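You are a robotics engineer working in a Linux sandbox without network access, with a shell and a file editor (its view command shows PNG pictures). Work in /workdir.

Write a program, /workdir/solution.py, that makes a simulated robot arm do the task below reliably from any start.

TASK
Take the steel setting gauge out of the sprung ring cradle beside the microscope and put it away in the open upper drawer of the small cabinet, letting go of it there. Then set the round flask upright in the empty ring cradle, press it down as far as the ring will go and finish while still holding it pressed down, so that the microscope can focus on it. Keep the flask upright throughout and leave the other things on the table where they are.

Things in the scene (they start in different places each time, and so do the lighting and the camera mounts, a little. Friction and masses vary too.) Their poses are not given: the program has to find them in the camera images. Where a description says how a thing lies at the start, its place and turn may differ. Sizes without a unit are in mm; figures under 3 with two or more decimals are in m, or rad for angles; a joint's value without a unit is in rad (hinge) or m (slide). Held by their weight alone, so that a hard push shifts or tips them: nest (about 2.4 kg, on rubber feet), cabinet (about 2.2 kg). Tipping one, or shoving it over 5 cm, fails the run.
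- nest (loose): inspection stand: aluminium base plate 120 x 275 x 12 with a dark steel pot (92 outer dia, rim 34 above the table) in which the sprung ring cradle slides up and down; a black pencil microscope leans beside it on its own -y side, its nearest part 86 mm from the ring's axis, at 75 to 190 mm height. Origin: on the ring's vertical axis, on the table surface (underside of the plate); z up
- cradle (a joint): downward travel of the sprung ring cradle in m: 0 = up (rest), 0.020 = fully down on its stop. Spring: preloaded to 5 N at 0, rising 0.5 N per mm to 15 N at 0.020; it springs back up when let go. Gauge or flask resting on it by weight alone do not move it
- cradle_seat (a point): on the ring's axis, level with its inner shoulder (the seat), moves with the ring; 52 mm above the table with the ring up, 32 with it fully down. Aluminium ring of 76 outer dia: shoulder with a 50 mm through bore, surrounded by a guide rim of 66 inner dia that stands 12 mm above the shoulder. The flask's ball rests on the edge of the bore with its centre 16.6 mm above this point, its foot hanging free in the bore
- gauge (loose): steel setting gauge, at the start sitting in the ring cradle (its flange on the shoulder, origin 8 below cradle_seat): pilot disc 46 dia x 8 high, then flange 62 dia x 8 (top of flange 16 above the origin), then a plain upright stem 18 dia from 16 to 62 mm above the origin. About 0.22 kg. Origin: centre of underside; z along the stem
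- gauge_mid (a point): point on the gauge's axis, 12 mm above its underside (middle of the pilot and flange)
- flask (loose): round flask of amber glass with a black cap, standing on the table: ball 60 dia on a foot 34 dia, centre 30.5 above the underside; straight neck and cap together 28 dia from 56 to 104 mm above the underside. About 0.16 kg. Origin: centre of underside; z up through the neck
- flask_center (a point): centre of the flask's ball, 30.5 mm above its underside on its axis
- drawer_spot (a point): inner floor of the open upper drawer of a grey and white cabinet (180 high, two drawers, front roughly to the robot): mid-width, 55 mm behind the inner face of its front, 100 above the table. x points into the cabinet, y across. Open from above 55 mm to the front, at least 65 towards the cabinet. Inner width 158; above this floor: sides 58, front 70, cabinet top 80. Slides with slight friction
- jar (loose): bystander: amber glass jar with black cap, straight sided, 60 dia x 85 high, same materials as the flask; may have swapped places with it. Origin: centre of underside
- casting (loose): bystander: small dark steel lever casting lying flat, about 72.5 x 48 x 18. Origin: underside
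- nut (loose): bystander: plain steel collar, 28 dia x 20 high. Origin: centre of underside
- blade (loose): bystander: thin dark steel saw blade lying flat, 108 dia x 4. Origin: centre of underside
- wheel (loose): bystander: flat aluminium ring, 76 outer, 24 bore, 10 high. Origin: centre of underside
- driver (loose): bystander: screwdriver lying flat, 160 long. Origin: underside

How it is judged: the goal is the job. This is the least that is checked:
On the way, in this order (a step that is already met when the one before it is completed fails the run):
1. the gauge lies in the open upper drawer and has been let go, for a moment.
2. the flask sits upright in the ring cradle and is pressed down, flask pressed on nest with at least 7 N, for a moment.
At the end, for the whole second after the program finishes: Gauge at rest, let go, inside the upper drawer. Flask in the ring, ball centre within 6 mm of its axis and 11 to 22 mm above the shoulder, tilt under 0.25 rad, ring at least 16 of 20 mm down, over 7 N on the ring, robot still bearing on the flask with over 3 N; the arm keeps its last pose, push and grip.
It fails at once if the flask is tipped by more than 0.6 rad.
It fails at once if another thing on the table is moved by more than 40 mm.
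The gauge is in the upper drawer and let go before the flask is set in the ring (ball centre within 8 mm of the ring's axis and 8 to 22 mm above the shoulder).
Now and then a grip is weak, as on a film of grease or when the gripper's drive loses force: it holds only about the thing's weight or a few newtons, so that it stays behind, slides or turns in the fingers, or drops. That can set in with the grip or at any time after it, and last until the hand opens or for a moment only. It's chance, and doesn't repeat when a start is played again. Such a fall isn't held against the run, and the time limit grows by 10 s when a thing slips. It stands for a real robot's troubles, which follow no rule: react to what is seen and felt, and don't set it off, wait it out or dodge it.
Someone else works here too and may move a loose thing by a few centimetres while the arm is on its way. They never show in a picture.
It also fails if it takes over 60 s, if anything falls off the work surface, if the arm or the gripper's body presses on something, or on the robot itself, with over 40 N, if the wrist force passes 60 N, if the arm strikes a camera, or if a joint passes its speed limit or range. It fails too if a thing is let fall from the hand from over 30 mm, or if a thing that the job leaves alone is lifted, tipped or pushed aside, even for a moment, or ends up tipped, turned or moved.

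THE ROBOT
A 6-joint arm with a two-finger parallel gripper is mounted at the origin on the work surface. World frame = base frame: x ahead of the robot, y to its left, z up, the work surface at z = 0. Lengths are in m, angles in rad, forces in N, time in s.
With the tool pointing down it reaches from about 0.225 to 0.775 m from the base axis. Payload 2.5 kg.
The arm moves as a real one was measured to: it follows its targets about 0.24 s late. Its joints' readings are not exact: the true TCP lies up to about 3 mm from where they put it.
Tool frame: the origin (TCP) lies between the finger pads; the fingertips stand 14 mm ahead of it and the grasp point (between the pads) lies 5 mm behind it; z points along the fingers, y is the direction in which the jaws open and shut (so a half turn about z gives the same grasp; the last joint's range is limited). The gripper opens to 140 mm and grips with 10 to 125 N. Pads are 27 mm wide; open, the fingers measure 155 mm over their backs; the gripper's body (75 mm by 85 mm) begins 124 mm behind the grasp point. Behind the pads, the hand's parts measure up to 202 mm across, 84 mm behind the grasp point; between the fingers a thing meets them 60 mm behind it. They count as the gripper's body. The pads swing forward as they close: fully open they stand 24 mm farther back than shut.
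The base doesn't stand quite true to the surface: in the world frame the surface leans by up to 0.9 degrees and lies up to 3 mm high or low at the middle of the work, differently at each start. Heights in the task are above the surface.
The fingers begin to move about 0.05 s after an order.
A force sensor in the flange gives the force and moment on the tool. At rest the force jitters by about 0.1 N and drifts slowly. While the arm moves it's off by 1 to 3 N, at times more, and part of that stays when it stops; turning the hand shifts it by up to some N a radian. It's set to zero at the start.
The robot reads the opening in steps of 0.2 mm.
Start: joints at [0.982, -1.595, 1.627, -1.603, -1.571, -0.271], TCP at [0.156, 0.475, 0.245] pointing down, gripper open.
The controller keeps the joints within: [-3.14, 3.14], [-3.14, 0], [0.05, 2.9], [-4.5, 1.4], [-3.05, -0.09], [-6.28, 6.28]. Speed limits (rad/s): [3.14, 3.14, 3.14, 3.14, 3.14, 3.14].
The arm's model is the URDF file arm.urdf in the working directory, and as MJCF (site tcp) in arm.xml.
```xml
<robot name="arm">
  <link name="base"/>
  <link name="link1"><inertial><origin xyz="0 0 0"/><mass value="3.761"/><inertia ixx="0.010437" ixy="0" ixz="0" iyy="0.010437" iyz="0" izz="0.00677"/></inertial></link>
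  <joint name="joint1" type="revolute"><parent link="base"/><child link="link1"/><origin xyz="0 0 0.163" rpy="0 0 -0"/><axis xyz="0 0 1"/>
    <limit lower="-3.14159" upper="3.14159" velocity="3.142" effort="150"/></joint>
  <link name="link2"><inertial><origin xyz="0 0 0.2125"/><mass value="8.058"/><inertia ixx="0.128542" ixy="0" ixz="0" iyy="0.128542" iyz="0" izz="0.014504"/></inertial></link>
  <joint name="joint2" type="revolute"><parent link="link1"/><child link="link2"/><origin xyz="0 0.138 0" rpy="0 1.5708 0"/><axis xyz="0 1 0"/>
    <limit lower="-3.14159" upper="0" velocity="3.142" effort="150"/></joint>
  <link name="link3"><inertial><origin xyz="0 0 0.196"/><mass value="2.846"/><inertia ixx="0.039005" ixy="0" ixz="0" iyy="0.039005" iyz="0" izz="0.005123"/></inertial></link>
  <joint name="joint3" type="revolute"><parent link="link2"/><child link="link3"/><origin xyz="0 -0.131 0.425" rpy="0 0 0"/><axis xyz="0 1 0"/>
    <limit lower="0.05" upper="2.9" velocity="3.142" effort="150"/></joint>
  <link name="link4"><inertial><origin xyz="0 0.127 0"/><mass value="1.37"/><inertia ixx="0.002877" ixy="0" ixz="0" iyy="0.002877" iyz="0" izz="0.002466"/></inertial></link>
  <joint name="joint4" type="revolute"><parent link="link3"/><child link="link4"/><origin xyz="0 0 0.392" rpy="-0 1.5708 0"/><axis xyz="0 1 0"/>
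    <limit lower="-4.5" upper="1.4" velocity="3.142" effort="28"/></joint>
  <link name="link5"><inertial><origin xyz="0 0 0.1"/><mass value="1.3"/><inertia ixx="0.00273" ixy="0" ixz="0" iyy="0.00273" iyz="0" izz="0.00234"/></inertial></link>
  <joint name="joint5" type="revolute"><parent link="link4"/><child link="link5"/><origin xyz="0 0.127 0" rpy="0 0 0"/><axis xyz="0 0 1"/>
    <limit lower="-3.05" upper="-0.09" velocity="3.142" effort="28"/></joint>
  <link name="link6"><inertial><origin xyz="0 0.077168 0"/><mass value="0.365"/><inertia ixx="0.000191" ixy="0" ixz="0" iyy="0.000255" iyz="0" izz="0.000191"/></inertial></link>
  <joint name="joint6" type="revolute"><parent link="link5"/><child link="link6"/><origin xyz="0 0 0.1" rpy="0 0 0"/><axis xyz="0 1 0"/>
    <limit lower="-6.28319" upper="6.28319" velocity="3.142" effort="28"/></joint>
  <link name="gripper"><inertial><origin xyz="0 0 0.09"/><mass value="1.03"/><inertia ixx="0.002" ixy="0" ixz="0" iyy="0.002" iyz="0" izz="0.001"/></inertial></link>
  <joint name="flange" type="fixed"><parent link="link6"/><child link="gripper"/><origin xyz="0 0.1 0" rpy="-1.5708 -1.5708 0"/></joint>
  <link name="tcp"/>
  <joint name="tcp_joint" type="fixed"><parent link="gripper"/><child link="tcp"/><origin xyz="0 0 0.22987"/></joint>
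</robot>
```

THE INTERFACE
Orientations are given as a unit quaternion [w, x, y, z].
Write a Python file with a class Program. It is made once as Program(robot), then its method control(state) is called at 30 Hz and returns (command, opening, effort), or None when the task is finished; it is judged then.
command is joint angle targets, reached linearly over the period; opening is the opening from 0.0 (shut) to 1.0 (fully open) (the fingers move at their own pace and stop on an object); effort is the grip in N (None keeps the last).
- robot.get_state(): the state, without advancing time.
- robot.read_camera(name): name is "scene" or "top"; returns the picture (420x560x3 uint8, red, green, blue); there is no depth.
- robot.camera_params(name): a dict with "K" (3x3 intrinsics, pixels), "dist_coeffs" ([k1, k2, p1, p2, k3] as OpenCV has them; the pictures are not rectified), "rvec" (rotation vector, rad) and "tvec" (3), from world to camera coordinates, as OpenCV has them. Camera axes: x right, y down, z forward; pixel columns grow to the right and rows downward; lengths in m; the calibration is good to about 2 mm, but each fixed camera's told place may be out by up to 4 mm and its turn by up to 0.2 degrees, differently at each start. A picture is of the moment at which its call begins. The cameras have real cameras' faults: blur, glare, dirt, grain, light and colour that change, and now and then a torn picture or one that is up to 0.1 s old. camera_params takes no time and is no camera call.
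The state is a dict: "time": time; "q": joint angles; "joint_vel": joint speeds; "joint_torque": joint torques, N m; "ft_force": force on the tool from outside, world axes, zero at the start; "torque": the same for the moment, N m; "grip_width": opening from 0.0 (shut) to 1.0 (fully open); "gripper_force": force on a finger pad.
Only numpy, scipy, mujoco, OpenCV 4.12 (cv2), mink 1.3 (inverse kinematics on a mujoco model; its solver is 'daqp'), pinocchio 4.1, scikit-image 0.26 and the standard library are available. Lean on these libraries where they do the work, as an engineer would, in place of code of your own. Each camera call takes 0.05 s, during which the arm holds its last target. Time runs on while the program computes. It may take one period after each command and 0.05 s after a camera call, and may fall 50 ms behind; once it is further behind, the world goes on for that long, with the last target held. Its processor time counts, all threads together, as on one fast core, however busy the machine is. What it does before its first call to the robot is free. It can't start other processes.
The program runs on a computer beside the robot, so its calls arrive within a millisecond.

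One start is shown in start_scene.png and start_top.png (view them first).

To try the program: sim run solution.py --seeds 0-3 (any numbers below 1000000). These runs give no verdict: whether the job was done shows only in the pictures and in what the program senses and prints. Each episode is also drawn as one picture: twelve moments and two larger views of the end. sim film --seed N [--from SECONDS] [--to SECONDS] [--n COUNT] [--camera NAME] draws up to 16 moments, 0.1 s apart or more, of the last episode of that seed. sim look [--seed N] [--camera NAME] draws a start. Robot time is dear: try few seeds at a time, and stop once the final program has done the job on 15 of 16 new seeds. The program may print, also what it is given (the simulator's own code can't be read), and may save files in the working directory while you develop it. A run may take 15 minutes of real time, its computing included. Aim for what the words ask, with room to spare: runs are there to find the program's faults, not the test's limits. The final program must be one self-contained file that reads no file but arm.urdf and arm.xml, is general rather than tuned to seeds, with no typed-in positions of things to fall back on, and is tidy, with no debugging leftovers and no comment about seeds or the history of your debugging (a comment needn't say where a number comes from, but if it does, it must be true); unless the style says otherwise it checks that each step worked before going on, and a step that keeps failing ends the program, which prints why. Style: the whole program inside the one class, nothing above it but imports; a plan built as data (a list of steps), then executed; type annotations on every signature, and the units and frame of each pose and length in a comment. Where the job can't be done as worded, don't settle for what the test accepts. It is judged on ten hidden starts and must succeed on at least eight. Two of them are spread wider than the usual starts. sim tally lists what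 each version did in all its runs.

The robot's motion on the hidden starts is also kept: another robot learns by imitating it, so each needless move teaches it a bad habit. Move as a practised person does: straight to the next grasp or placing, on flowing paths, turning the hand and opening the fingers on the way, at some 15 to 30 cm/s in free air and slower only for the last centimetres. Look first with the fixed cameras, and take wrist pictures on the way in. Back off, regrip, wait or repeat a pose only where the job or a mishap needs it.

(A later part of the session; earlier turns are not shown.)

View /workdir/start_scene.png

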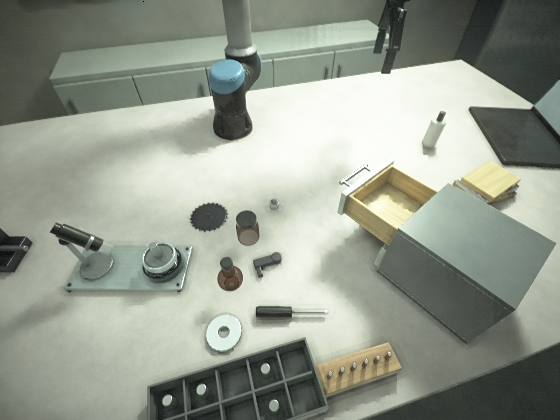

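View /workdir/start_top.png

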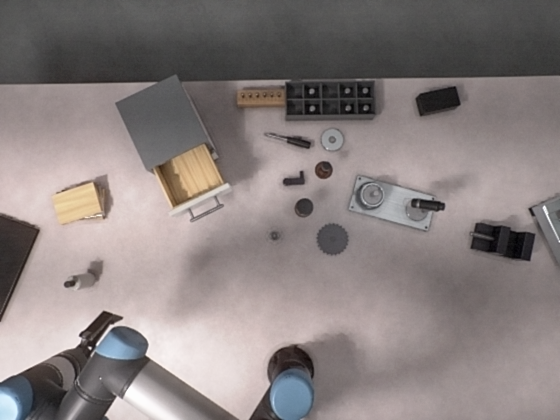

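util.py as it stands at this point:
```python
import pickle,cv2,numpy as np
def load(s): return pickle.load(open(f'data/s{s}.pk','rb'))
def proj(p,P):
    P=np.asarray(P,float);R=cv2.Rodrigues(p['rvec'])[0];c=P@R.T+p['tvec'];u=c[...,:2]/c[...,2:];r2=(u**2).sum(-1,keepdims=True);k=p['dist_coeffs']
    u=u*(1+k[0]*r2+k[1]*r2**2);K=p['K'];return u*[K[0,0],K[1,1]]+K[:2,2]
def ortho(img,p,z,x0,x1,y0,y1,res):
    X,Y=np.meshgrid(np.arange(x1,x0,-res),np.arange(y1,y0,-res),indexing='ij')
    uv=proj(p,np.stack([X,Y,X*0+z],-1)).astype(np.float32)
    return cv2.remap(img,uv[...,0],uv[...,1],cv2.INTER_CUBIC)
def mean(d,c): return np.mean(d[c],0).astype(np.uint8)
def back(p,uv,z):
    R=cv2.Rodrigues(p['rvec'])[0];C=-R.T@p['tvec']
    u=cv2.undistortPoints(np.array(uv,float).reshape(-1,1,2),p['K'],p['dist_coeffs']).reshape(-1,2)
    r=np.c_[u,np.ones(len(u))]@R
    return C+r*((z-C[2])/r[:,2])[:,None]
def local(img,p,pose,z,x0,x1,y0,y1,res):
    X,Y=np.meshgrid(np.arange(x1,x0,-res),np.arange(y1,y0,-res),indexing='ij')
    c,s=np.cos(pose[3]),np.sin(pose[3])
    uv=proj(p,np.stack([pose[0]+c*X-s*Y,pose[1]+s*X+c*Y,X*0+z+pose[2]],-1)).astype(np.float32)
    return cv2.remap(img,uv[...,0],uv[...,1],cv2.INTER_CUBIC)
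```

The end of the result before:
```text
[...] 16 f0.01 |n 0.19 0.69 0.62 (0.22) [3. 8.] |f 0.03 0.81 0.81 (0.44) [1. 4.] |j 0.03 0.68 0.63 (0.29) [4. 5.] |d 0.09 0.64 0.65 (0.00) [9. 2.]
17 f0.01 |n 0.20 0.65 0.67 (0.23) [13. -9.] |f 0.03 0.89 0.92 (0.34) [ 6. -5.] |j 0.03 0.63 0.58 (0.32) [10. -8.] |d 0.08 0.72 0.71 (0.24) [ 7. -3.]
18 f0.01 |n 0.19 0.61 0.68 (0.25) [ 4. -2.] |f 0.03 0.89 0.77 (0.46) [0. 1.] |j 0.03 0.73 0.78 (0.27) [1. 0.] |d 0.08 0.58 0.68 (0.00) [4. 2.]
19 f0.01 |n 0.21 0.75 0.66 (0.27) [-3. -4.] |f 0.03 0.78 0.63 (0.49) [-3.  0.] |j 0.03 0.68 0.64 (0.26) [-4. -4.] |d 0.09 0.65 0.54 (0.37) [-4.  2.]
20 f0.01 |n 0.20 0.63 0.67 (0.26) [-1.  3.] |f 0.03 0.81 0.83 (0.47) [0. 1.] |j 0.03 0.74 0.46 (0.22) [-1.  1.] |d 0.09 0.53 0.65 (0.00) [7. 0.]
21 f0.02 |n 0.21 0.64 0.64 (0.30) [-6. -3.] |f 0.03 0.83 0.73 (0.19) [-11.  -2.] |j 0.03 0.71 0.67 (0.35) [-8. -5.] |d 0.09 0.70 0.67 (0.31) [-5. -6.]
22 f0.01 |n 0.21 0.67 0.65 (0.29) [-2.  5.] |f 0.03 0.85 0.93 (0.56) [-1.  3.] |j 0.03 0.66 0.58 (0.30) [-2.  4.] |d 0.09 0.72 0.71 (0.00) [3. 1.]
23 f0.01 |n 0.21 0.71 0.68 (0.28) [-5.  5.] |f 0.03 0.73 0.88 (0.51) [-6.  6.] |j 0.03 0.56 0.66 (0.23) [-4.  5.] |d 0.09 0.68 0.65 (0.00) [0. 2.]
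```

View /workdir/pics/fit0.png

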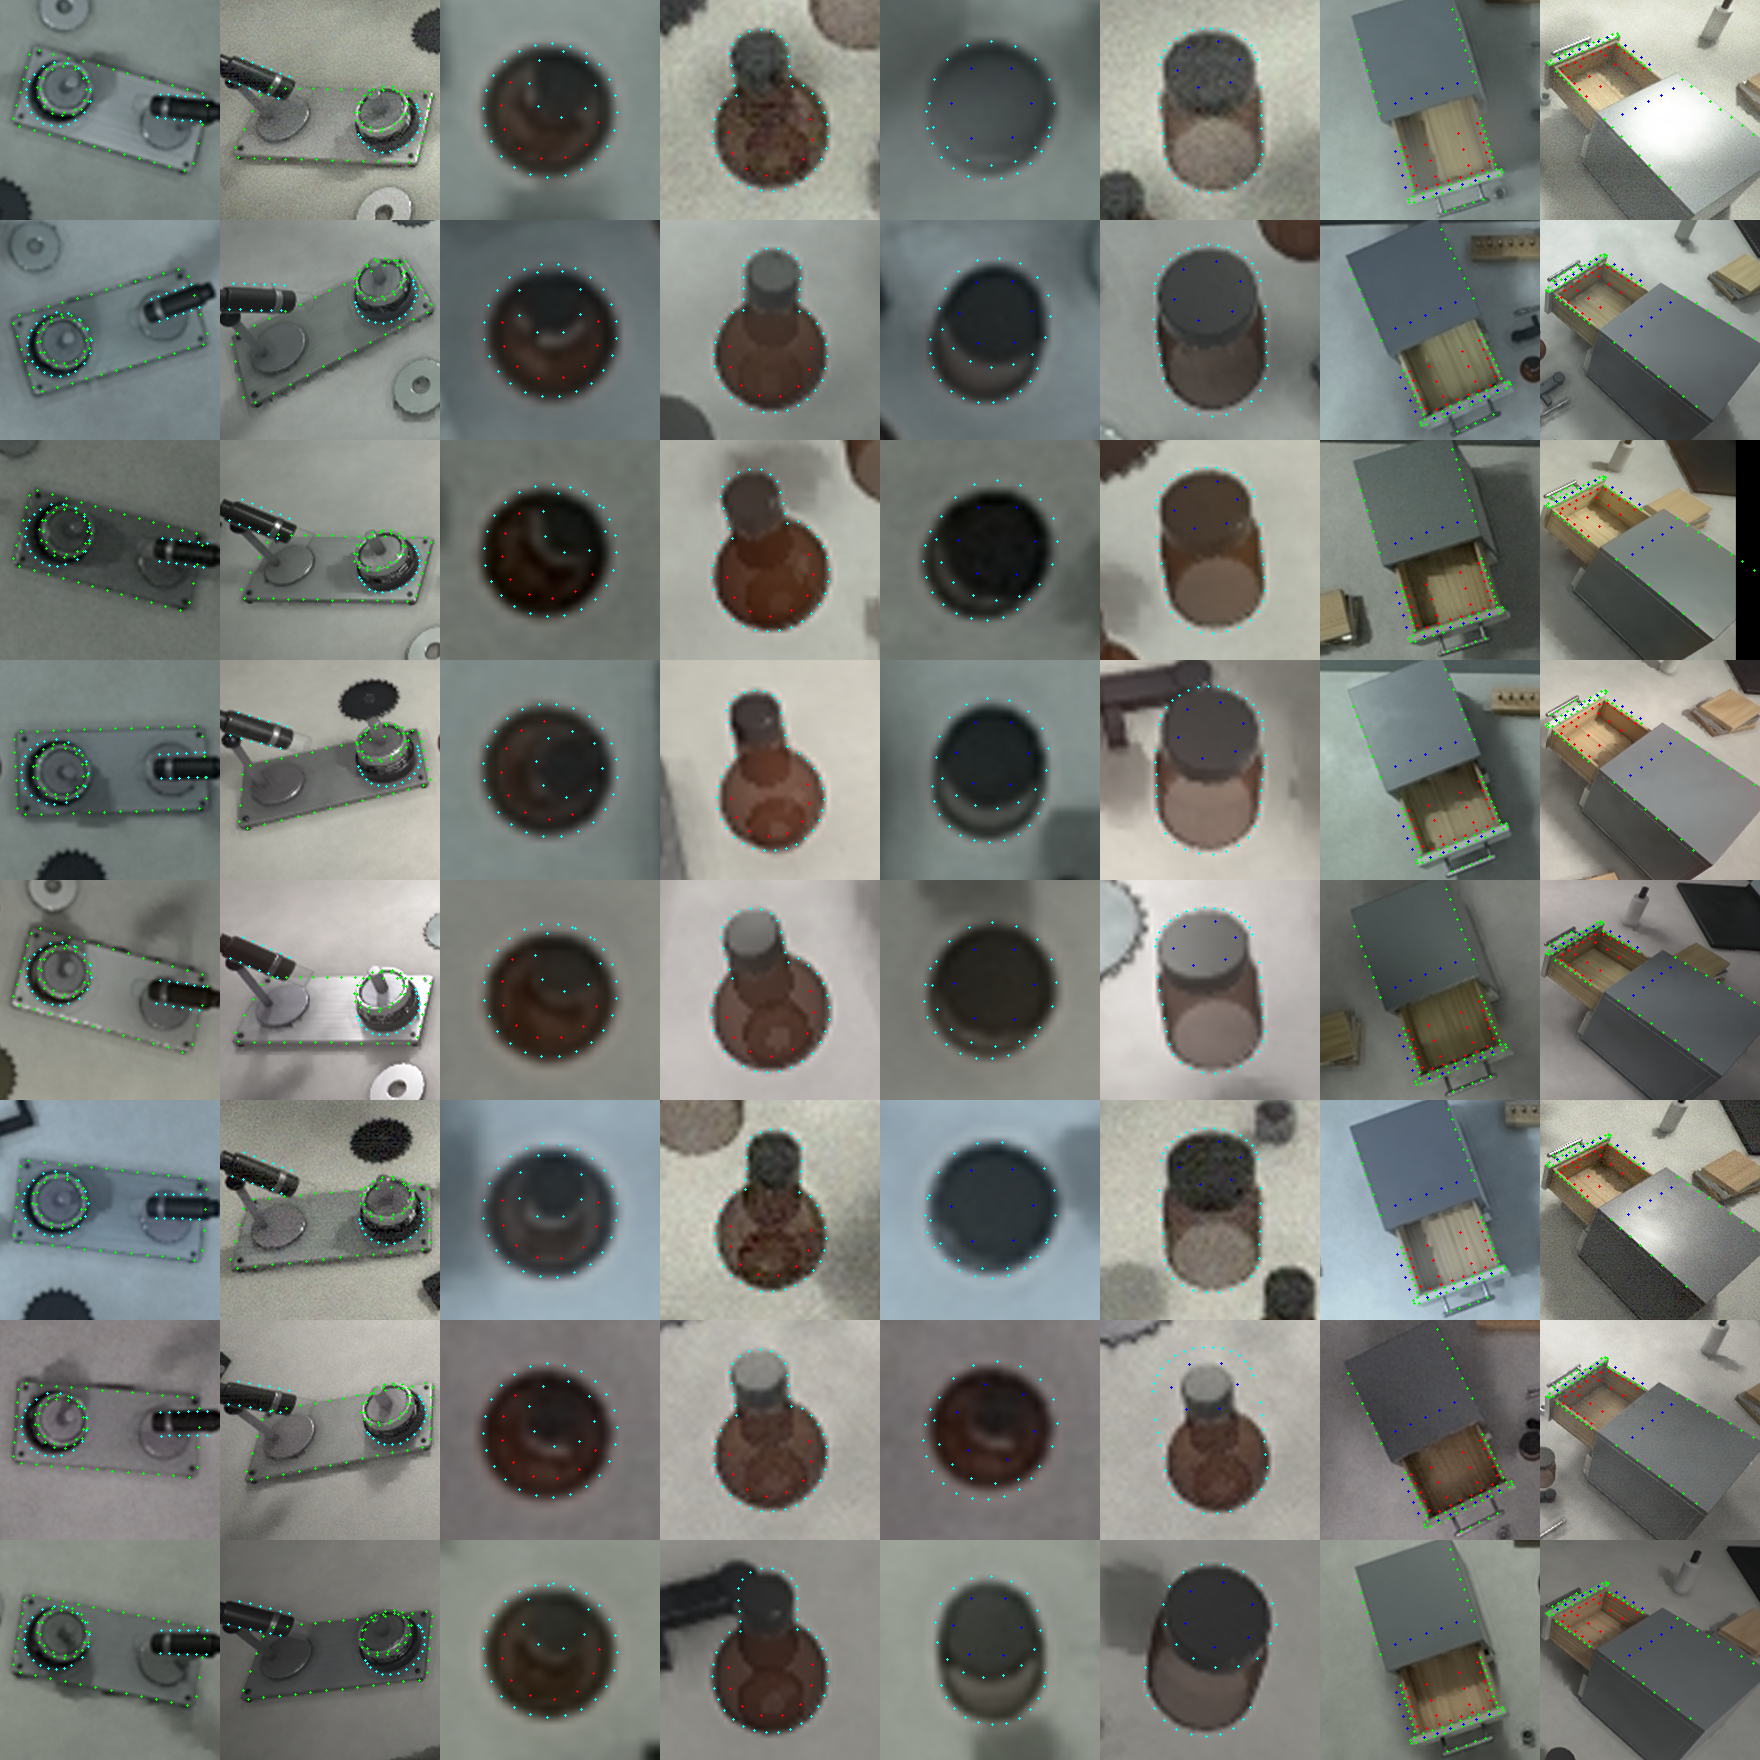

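```bash
cd /workdir; cat > avg.py <<'E'
from util import *
res=pickle.load(open('res.pk','rb'));out=[]
for c,z in (('top',.012),('scene',.012),('top',.064),('scene',.064)):
    acc=0
    for s in range(24):
        d=load(s);p=res[s,'nest'][1][c][1]
        im=local(mean(d,c),d[c+'_p'],[p[0],p[1],0,p[2]],z,-.08,.08,-.24,.08,.0005).astype(float);acc=acc+im/im.mean()*110/24
    im=np.clip(acc,0,255).astype(np.uint8)
    def px(x,y): return (int(round((80-y)*2)),int(round((80-x)*2)))
    if z<.02:
        cv2.rectangle(im,px(60,53),px(-60,-222),(0,255,0),1)
        for x in(-50,50):
            for y in (43,-212): cv2.drawMarker(im,px(x,y),(255,0,0),0,6)
        cv2.circle(im,px(0,0),92,(0,255,255),1)
    else:
        for r in (31,38): cv2.circle(im,px(0,0),2*r,(0,255,0),1)
    out.append(im)
cv2.imwrite('pics/a.png',cv2.resize(np.vstack([np.hstack(out[:2]),np.hstack(out[2:])]),None,fx=1.5,fy=1.5)[...,::-1])
out=[]
for c in('top','scene'):
  for s in range(0,24,2):
        d=load(s);p=res[s,'drawer'][1][c][1]
        im=local(mean(d,c),d[c+'_p'],[p[0],p[1],0,p[2]],.17,-.12,.16,-.12,.12,.001)
        cv2.rectangle(im,(25,215),(215,227),(0,255,0),1);cv2.drawMarker(im,(120,160),(255,0,0),0,6);out.append(im)
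cv2.imwrite('pics/b.png',np.vstack([np.hstack(out[6*i:6*i+6]) for i in range(4)])[...,::-1])
for s in range(24): print(s,*[np.round(res[s,t][0],3) for t in('nest','flask','jar','drawer')])
E
python avg.py
```

View /workdir/pics/a.png

View /workdir/pics/b.png

```text
0 [ 0.616 -0.226 -0.269] [ 0.589 -0.072 -0.191] [ 0.499 -0.005 -0.   ] [0.505 0.215 0.308]
1 [ 0.572 -0.173  0.264] [ 0.613  0.027 -0.   ] [ 0.678 -0.048 -0.   ] [0.583 0.184 0.411]
2 [ 0.555 -0.3   -0.248] [ 0.61  -0.13  -0.191] [ 0.535 -0.053 -0.   ] [0.595 0.363 0.346]
3 [ 0.44  -0.21   0.057] [ 0.443 -0.105 -0.306] [ 0.652  0.005 -0.   ] [0.605 0.215 0.411]
4 [ 0.534 -0.223 -0.268] [ 0.632 -0.102 -0.191] [ 0.493 -0.03  -0.   ] [0.548 0.352 0.404]
5 [ 0.52  -0.149 -0.116] [ 0.578  0.022 -0.   ] [ 0.463  0.008 -0.   ] [0.553 0.255 0.348]
6 [ 0.597 -0.308 -0.069] [ 0.562 -0.063 -0.   ] [ 0.56  -0.06  -0.236] [0.52  0.178 0.476]
7 [ 0.625 -0.281 -0.169] [ 0.623 -0.025 -0.   ] [ 0.758  0.063 -0.   ] [0.488 0.252 0.368]
8 [ 0.502 -0.235  0.152] [ 0.58  -0.002 -0.   ] [ 0.475 -0.012 -0.   ] [0.486 0.225 0.343]
9 [ 0.585 -0.348  0.194] [ 0.566 -0.135 -0.236] [ 0.497  0.022 -0.   ] [0.507 0.346 0.304]
10 [ 0.474 -0.369 -0.204] [ 0.645 -0.072 -0.191] [ 0.523 -0.003 -0.   ] [0.595 0.3   0.386]
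11 [ 0.605 -0.289 -0.289] [ 0.388 -0.19  -0.563] [ 0.633  0.02  -0.   ] [0.611 0.231 0.409]
12 [ 0.516 -0.144 -0.196] [ 0.622  0.045 -0.   ] [ 0.527 -0.027 -0.   ] [0.6   0.38  0.399]
13 [ 0.664 -0.157 -0.151] [ 0.58  -0.003 -0.   ] [0.557 0.102 0.191] [0.563 0.312 0.464]
14 [ 0.638 -0.308  0.211] [ 0.632  0.003 -0.   ] [ 0.487 -0.085 -0.236] [0.5   0.198 0.316]
15 [ 0.629 -0.138  6.009] [0.615 0.062 0.191] [ 0.488 -0.048 -0.   ] [0.538 0.42  0.464]
16 [ 0.564 -0.205 -0.268] [ 0.605 -0.    -0.   ] [ 0.688 -0.045 -0.   ] [0.571 0.243 0.368]
17 [ 0.57  -0.252 -0.088] [ 0.623 -0.118 -0.191] [ 0.533  0.007 -0.   ] [0.5   0.178 0.428]
18 [ 0.428 -0.197 -0.248] [ 0.643 -0.063 -0.   ] [0.637 0.07  0.191] [0.623 0.265 0.469]
19 [ 0.575 -0.255 -0.269] [ 0.522 -0.103 -0.236] [ 0.672 -0.06  -0.191] [0.605 0.22  0.369]
20 [ 0.463 -0.269  0.012] [ 0.542 -0.08  -0.236] [ 0.455 -0.05  -0.   ] [0.553 0.242 0.368]
21 [ 0.587 -0.155  6.049] [ 0.563 -0.03  -0.   ] [ 0.47  -0.018 -0.   ] [0.492 0.303 0.428]
22 [ 0.557 -0.256  0.092] [ 0.605 -0.075 -0.191] [ 0.532  0.01  -0.   ] [0.58  0.287 0.309]
23 [ 0.53  -0.311 -0.224] [ 0.615 -0.054 -0.191] [ 0.515 -0.062 -0.236] [0.517 0.306 0.364]
```

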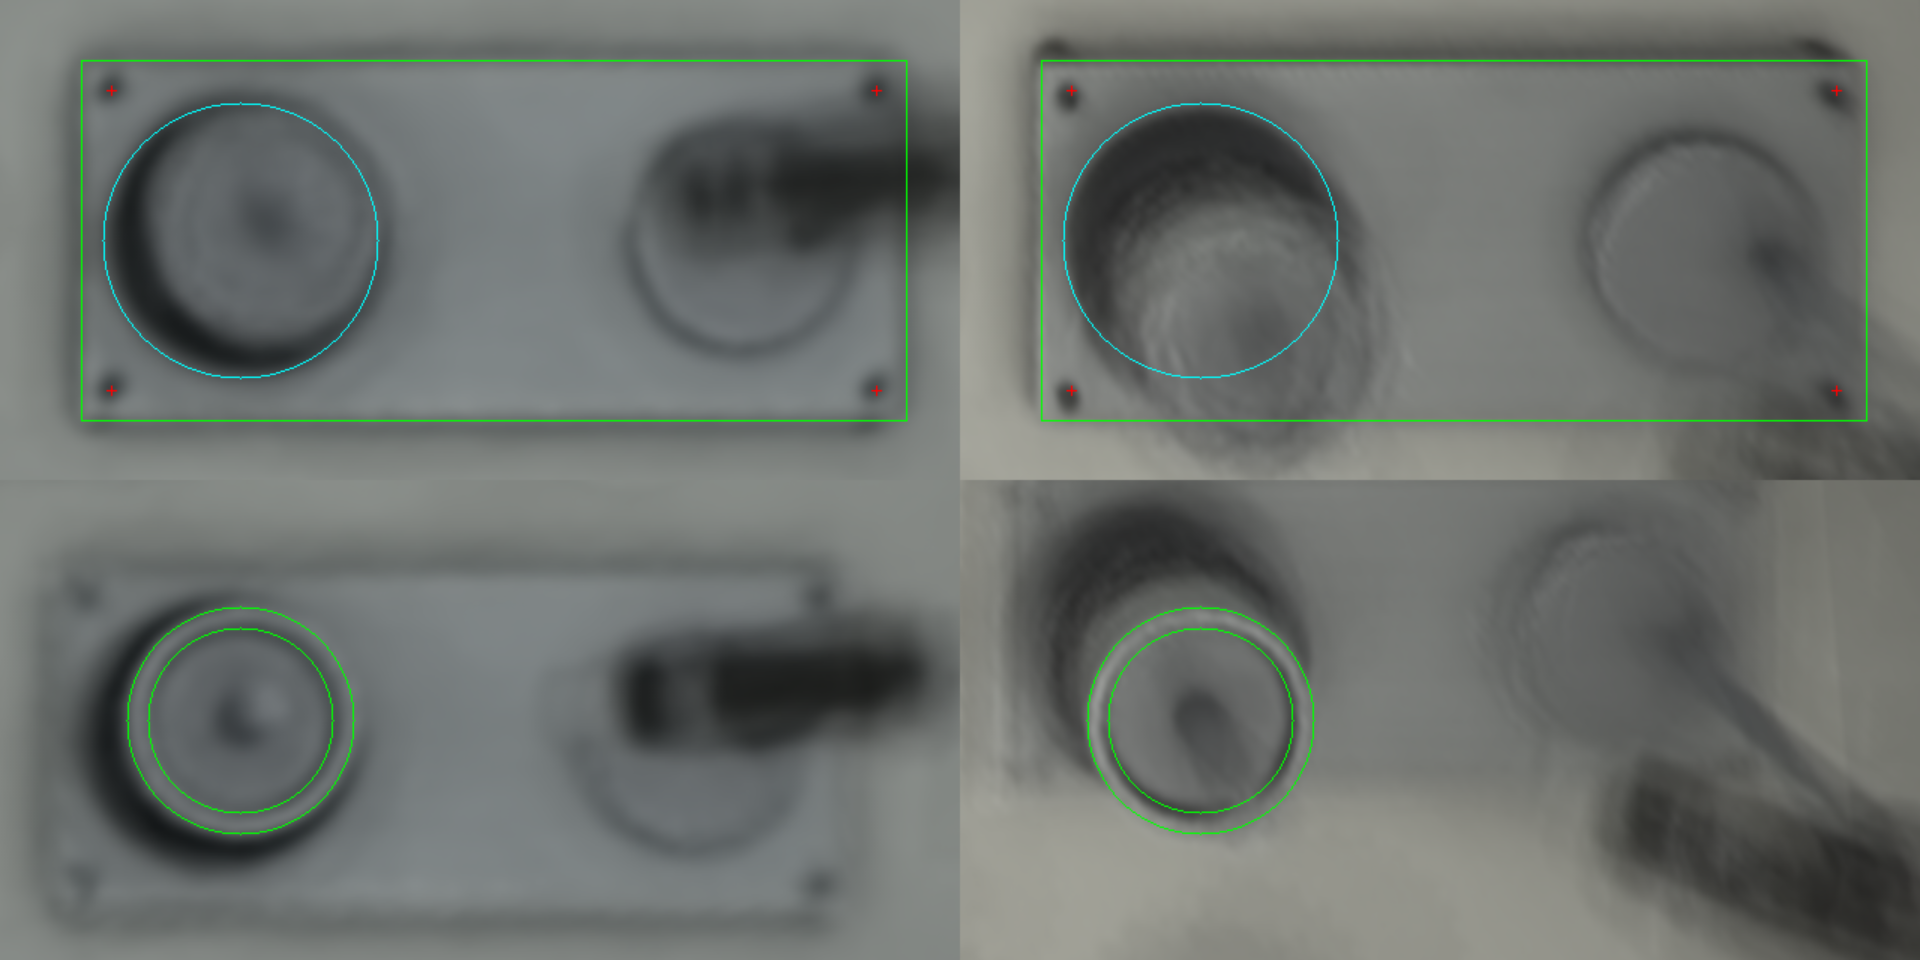

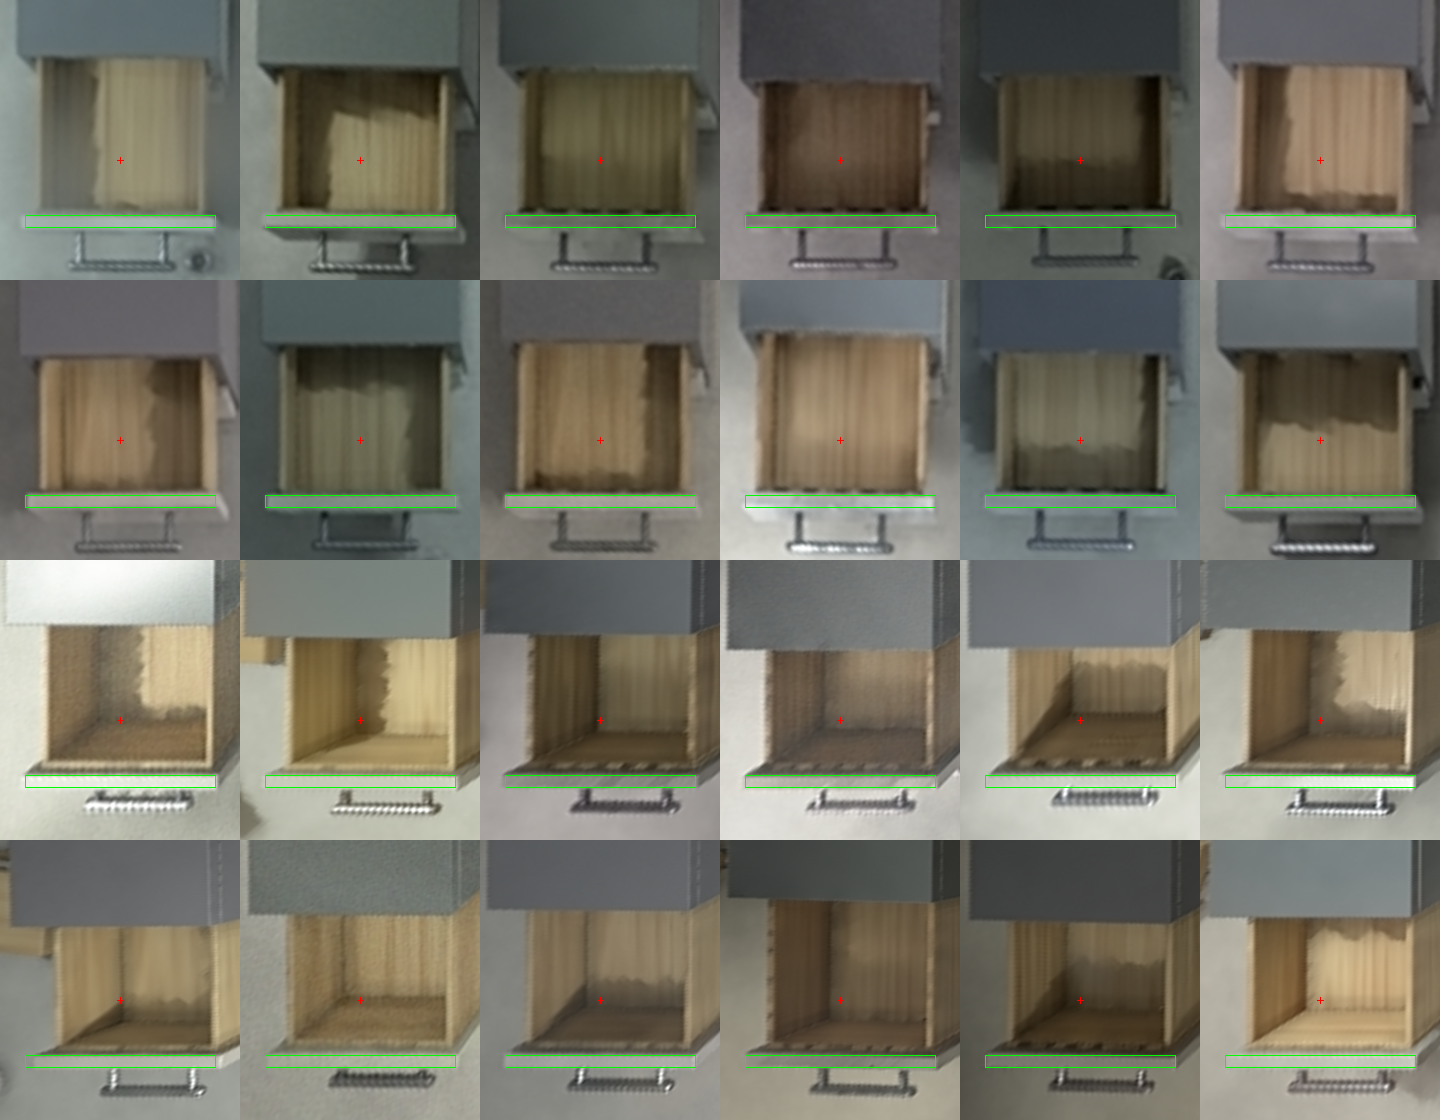

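```bash
cd /workdir; cat > dyn.py <<'E'
import numpy as np, pickle
class Program:
    def __init__(self, robot):
        self.r=robot;self.log=[];self.q0=None;self.last=0
    def control(self, s):
        t=s['time']
        if self.q0 is None:self.q0=s['q'].copy()
        if 2.2<t and t-self.last>.4:
            self.r.read_camera('scene');s=self.r.get_state();t=s['time'];self.last=t
        q=self.q0.copy()
        if t>.1:q[0]-=.02
        q[0]-=.5*np.clip(t-1.2,0,2)
        o=1 if t<.2 else .3 if t<2 else 0
        self.log.append((t,q[0]-self.q0[0],s['q'][0]-self.q0[0],s['joint_vel'][0],s['grip_width'],s['gripper_force'],*s['ft_force']))
        if t>4:
            for l in self.log: print(' '.join('%.4f'%v for v in l))
            return None
        return q,o,30
E
sim run dyn.py --seeds 0
```

```text
seed 0: ran (5.33 s)
  peaks (forces smoothed over 0.04 s; joint_speed as a share of its limit): {'wrist_N': 1.27, 'joint_speed': 0.16}
  printed:
    0.0000 0.0000 0.0000 0.0013 1.0004 0.0000 0.0000 0.0000 0.0000
    0.0333 0.0000 0.0000 -0.0015 1.0004 0.0000 0.2610 0.1287 -0.0556
    0.0667 0.0000 0.0000 -0.0013 1.0004 0.0000 0.0123 0.1545 -0.1267
    0.1000 0.0000 0.0000 -0.0010 1.0004 0.0000 -0.0066 -0.1162 0.0740
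    0.1333 -0.0200 0.0000 0.0027 1.0004 0.0000 -0.1730 -0.1599 0.1390
    0.1667 -0.0200 0.0000 0.0016 1.0004 0.0000 0.1392 0.0510 0.0440
    0.2000 -0.0200 -0.0002 -0.0158 1.0004 0.0000 -1.1457 0.3510 -0.3745
    0.2333 -0.0200 -0.0015 -0.0609 1.0004 0.0000 -1.2570 0.0558 -0.4626
    0.2667 -0.0200 -0.0039 -0.0782 0.9831 0.0000 -0.1817 -0.2394 -0.4268
    0.3000 -0.0200 -0.0065 -0.0782 0.9287 0.0000 -0.5641 -0.2616 -0.2154
    0.3333 -0.0200 -0.0090 -0.0729 0.8702 0.0000 -0.4672 -0.0629 -0.3608
    0.3667 -0.0200 -0.0112 -0.0618 0.8104 0.0000 -0.3684 0.3401 -0.2793
    0.4000 -0.0200 -0.0130 -0.0504 0.7506 0.0000 -0.1854 0.0672 0.0281
    0.4333 -0.0200 -0.0145 -0.0411 0.6922 0.0000 -0.1531 -0.1209 -0.3652
    0.4667 -0.0200 -0.0157 -0.0350 0.6324 0.0000 -0.4600 -0.0297 -0.6059
    0.5000 -0.0200 -0.0167 -0.0254 0.5726 0.0000 -0.1410 -0.0524 -0.5487
    0.5333 -0.0200 -0.0175 -0.0223 0.5128 0.0000 -0.3024 0.3488 -0.7395
    0.5667 -0.0200 -0.0180 -0.0127 0.4530 0.0000 -0.2323 -0.0509 -0.8597
    0.6000 -0.0200 -0.0185 -0.0132 0.3946 0.0000 -0.2807 -0.0846 -0.5714
    0.6333 -0.0200 -0.0189 -0.0078 0.3348 0.0000 -0.1656 0.1066 -0.6756
    0.6667 -0.0200 -0.0191 -0.0076 0.3029 0.0000 -0.2512 0.1958 -0.1809
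    0.7000 -0.0200 -0.0193 -0.0074 0.3003 0.0000 -0.4501 0.0262 -0.3031
    0.7333 -0.0200 -0.0195 -0.0027 0.3003 0.0000 -0.2321 0.1880 -0.5151
    0.7667 -0.0200 -0.0196 -0.0028 0.3003 0.0000 -0.3300 0.0839 -0.3256
    0.8000 -0.0200 -0.0197 -0.0039 0.3003 0.0000 -0.3378 0.3401 -0.1038
    0.8333 -0.0200 -0.0198 -0.0019 0.3003 0.0000 -0.1741 0.1562 -0.1285
    0.8667 -0.0200 -0.0198 -0.0018 0.3003 0.0000 -0.0920 0.1404 -0.4787
    0.9000 -0.0200 -0.0199 -0.0019 0.3003 0.0000 -0.0908 0.2156 -0.1561
    0.9333 -0.0200 -0.0199 -0.0007 0.3003 0.0000 -0.1190 0.2783 -0.5663
    0.9667 -0.0200 -0.0199 0.0022 0.3003 0.0000 -0.1422 -0.0623 -0.2279
    1.0000 -0.0200 -0.0199 0.0001 0.3003 0.0000 0.0048 0.1938 -0.4217
    1.0333 -0.0200 -0.0200 0.0013 0.3003 0.0000 0.0418 0.2653 -0.1814
    1.0667 -0.0200 -0.0200 -0.0005 0.3003 0.0000 -0.0225 0.3000 -0.2178
    1.1000 -0.0200 -0.0200 0.0001 0.3003 0.0000 -0.0628 0.2101 -0.3105
    1.1333 -0.0200 -0.0200 0.0020 0.3003 0.0000 0.0854 0.3029 -0.2817
    1.1667 -0.0200 -0.0200 -0.0019 0.3003 0.0000 -0.0496 0.3505 -0.4290
    1.2000 -0.0200 -0.0200 0.0000 0.3003 0.0000 0.0847 0.3302 -0.4409
    1.2333 -0.0367 -0.0200 0.0013 0.3003 0.0000 -0.1145 0.0449 -0.5145
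    1.2667 -0.0534 -0.0200 -0.0005 0.3003 0.0000 0.1672 0.3396 -0.5543
    1.3000 -0.0700 -0.0201 -0.0118 0.3003 0.0000 -0.7319 0.3243 -0.3191
    1.3333 -0.0867 -0.0214 -0.0637 0.3003 0.0000 -1.7147 0.7675 -0.2745
    1.3667 -0.1034 -0.0246 -0.1310 0.3003 0.0000 -1.7758 1.7603 -0.4997
    1.4000 -0.1200 -0.0300 -0.1938 0.3003 0.0000 -1.2901 1.8324 -0.7104
    1.4333 -0.1367 -0.0375 -0.2538 0.3003 0.0000 -0.9873 -0.0019 -0.2010
    1.4667 -0.1533 -0.0468 -0.3044 0.3003 0.0000 -0.8335 0.5785 -0.2887
    1.5000 -0.1700 -0.0576 -0.3463 0.3003 0.0000 -0.4872 1.5108 -0.2560
    1.5333 -0.1867 -0.0698 -0.3825 0.3003 0.0000 -1.3177 0.9526 -0.4952
    1.5667 -0.2034 -0.0829 -0.4052 0.3003 0.0000 -0.8864 0.5169 -0.2042
    1.6000 -0.2200 -0.0968 -0.4276 0.3003 0.0000 0.1743 1.4324 -0.2157
    1.6333 -0.2367 -0.1114 -0.4458 0.3003 0.0000 0.4639 0.1154 0.8240
    1.6667 -0.2534 -0.1264 -0.4547 0.3003 0.0000 0.8166 0.0095 -0.1264
    1.7000 -0.2700 -0.1418 -0.4663 0.3003 0.0000 0.4900 0.0790 -0.2580
    1.7333 -0.2867 -0.1575 -0.4745 0.3003 0.0000 1.6601 0.7950 -0.3374
    1.7667 -0.3034 -0.1735 -0.4808 0.3003 0.0000 0.7162 1.3180 -0.9936
    1.8000 -0.3200 -0.1896 -0.4837 0.3003 0.0000 0.5804 0.2430 -0.4996
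    1.8333 -0.3367 -0.2058 -0.4866 0.3003 0.0000 1.0962 0.2910 -0.2854
    1.8667 -0.3534 -0.2222 -0.4922 0.3003 0.0000 1.8014 0.0063 -0.3075
    1.9000 -0.3700 -0.2386 -0.4949 0.3003 0.0000 2.0593 -0.4728 -0.1328
    1.9333 -0.3867 -0.2551 -0.4948 0.3003 0.0000 2.5788 0.0344 0.3680
    1.9667 -0.4033 -0.2716 -0.4970 0.3003 0.0000 2.6893 -0.8311 -0.3663
    2.0000 -0.4200 -0.2882 -0.4969 0.3003 0.0000 1.7714 -0.4347 -0.0901
    2.0333 -0.4367 -0.3048 -0.4997 0.3003 0.0000 2.9748 0.1365 0.0353
    2.0667 -0.4534 -0.3214 -0.5005 0.2830 0.0000 2.2565 -1.1337 -0.8547
    2.1000 -0.4700 -0.3380 -0.5001 0.2285 0.0000 1.9596 -0.5244 0.4130
    2.1333 -0.4867 -0.3546 -0.4990 0.1701 0.0000 2.1482 -0.2402 0.2349
    2.1667 -0.5034 -0.3713 -0.4980 0.1103 0.0000 1.9746 -0.5404 -0.6424
    2.2000 -0.5200 -0.3879 -0.5009 0.0505 0.0000 1.2970 -0.7501 -0.1179
    2.2833 -0.5617 -0.4296 -0.4977 0.0000 0.0000 3.8545 0.2374 0.1931
    2.3167 -0.5784 -0.4457 -0.4633 0.0000 0.0000 3.4574 -0.7758 1.0077
    2.3500 -0.5950 -0.4605 -0.4394 0.0000 0.0000 3.0668 -0.9825 -0.7492
    2.3833 -0.6117 -0.4758 -0.4779 0.0000 0.0000 2.1787 -0.9230 -0.8636
    2.4167 -0.6284 -0.4921 -0.5018 0.0000 0.0000 3.3782 -0.7376 -0.1448
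    2.4500 -0.6450 -0.5091 -0.5132 0.0000 0.0000 3.1637 -0.2802 -0.5082
    2.4833 -0.6616 -0.5262 -0.5143 0.0000 0.0000 3.1483 -1.7235 -0.6893
    2.5167 -0.6784 -0.5434 -0.5168 0.0000 0.0000 3.1266 -1.7516 -0.3597
    2.5500 -0.6950 -0.5606 -0.5153 0.0000 0.0000 3.8589 -1.6420 -0.2371
    2.5833 -0.7117 -0.5777 -0.5125 0.0000 0.0000 3.9161 -1.4673 -0.0352
    2.6167 -0.7283 -0.5948 -0.5092 0.0000 0.0000 3.9874 -1.7693 -0.3574
    2.6500 -0.7450 -0.6117 -0.5098 0.0000 0.0000 4.4731 -1.9101 -0.2751
    2.6833 -0.7617 -0.6286 -0.5062 0.0000 0.0000 3.9879 -2.1240 -1.0027
    2.7667 -0.8034 -0.6707 -0.4998 0.0000 0.0000 5.4406 -0.7129 -1.2702
    2.8000 -0.8200 -0.6870 -0.4675 0.0000 0.0000 5.9474 -3.3957 -1.2412
    2.8333 -0.8367 -0.7019 -0.4382 0.0000 0.0000 4.7645 -1.3197 -0.3764
    2.8667 -0.8533 -0.7172 -0.4793 0.0000 0.0000 4.2943 -2.6144 0.1817
    2.9000 -0.8700 -0.7336 -0.5031 0.0000 0.0000 5.2445 -2.9380 0.1962
    2.9333 -0.8867 -0.7506 -0.5138 0.0000 0.0000 5.2756 -1.8330 0.0468
    2.9667 -0.9033 -0.7678 -0.5167 0.0000 0.0000 5.3857 -2.1667 0.4664
    3.0000 -0.9200 -0.7850 -0.5141 0.0000 0.0000 4.5619 -4.5829 0.1704
    3.0333 -0.9367 -0.8022 -0.5169 0.0000 0.0000 5.8746 -3.6338 1.1006
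    3.0667 -0.9534 -0.8193 -0.5128 0.0000 0.0000 5.2361 -2.7114 0.1410
    3.1000 -0.9700 -0.8364 -0.5107 0.0000 0.0000 6.1304 -2.2486 0.3337
    3.1333 -0.9867 -0.8534 -0.5064 0.0000 0.0000 5.1803 -3.5312 -0.2278
    3.1667 -1.0034 -0.8703 -0.5088 0.0000 0.0000 5.0523 -3.4511 -0.9577
    3.2500 -1.0200 -0.9124 -0.5018 0.0000 0.0000 5.8336 -4.2538 0.3331
    3.2833 -1.0200 -0.9286 -0.4675 0.0000 0.0000 6.3668 -5.1861 -0.4010
    3.3167 -1.0200 -0.9433 -0.4171 0.0000 0.0000 6.5832 -5.9858 -0.2080
    3.3500 -1.0200 -0.9569 -0.3895 0.0000 0.0000 5.6114 -6.1379 0.1734
    3.3833 -1.0200 -0.9691 -0.3406 0.0000 0.0000 6.0358 -5.3258 -0.5991
    3.4167 -1.0200 -0.9795 -0.2876 0.0000 0.0000 5.2872 -5.6515 0.0664
    3.4500 -1.0200 -0.9882 -0.2335 0.0000 0.0000 5.6494 -5.2849 0.6762
    3.4833 -1.0200 -0.9952 -0.1877 0.0000 0.0000 5.9045 -4.6079 -0.2585
    3.5167 -1.0200 -1.0008 -0.1480 0.0000 0.0000 6.0979 -4.8042 -0.6985
    3.5500 -1.0200 -1.0052 -0.1157 0.0000 0.0000 6.0365 -5.3776 -0.6739
    3.5833 -1.0200 -1.0086 -0.0890 0.0000 0.0000 5.9195 -5.1526 -0.2278
    3.6167 -1.0200 -1.0113 -0.0729 0.0000 0.0000 5.6635 -5.3099 -0.9540
    3.6500 -1.0200 -1.0133 -0.0539 0.0000 0.0000 5.6604 -4.9048 -0.6130
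    3.7333 -1.0200 -1.0166 -0.0265 0.0000 0.0000 5.9413 -4.6117 -0.6079
    3.7667 -1.0200 -1.0174 -0.0220 0.0000 0.0000 5.8450 -4.7744 -0.3321
    3.8000 -1.0200 -1.0180 -0.0170 0.0000 0.0000 5.8721 -4.8441 -0.2786
    3.8333 -1.0200 -1.0185 -0.0140 0.0000 0.0000 5.8278 -4.9994 -0.1561
    3.8667 -1.0200 -1.0189 -0.0080 0.0000 0.0000 5.7838 -4.8819 -0.3917
    3.9000 -1.0200 -1.0191 -0.0070 0.0000 0.0000 5.8658 -5.0755 -0.4623
    3.9333 -1.0200 -1.0194 -0.0040 0.0000 0.0000 5.5547 -4.6523 -0.6243
    3.9667 -1.0200 -1.0195 -0.0026 0.0000 0.0000 5.6600 -4.7098 -0.3321
    4.0000 -1.0200 -1.0196 -0.0048 0.0000 0.0000 5.3848 -4.4432 -0.3374
    4.0333 -1.0200 -1.0197 -0.0034 0.0000 0.0000 5.4560 -4.4376 -0.0105
seed 0 drawn, picture: /workdir/pics/film_27_0.png
1 run
```

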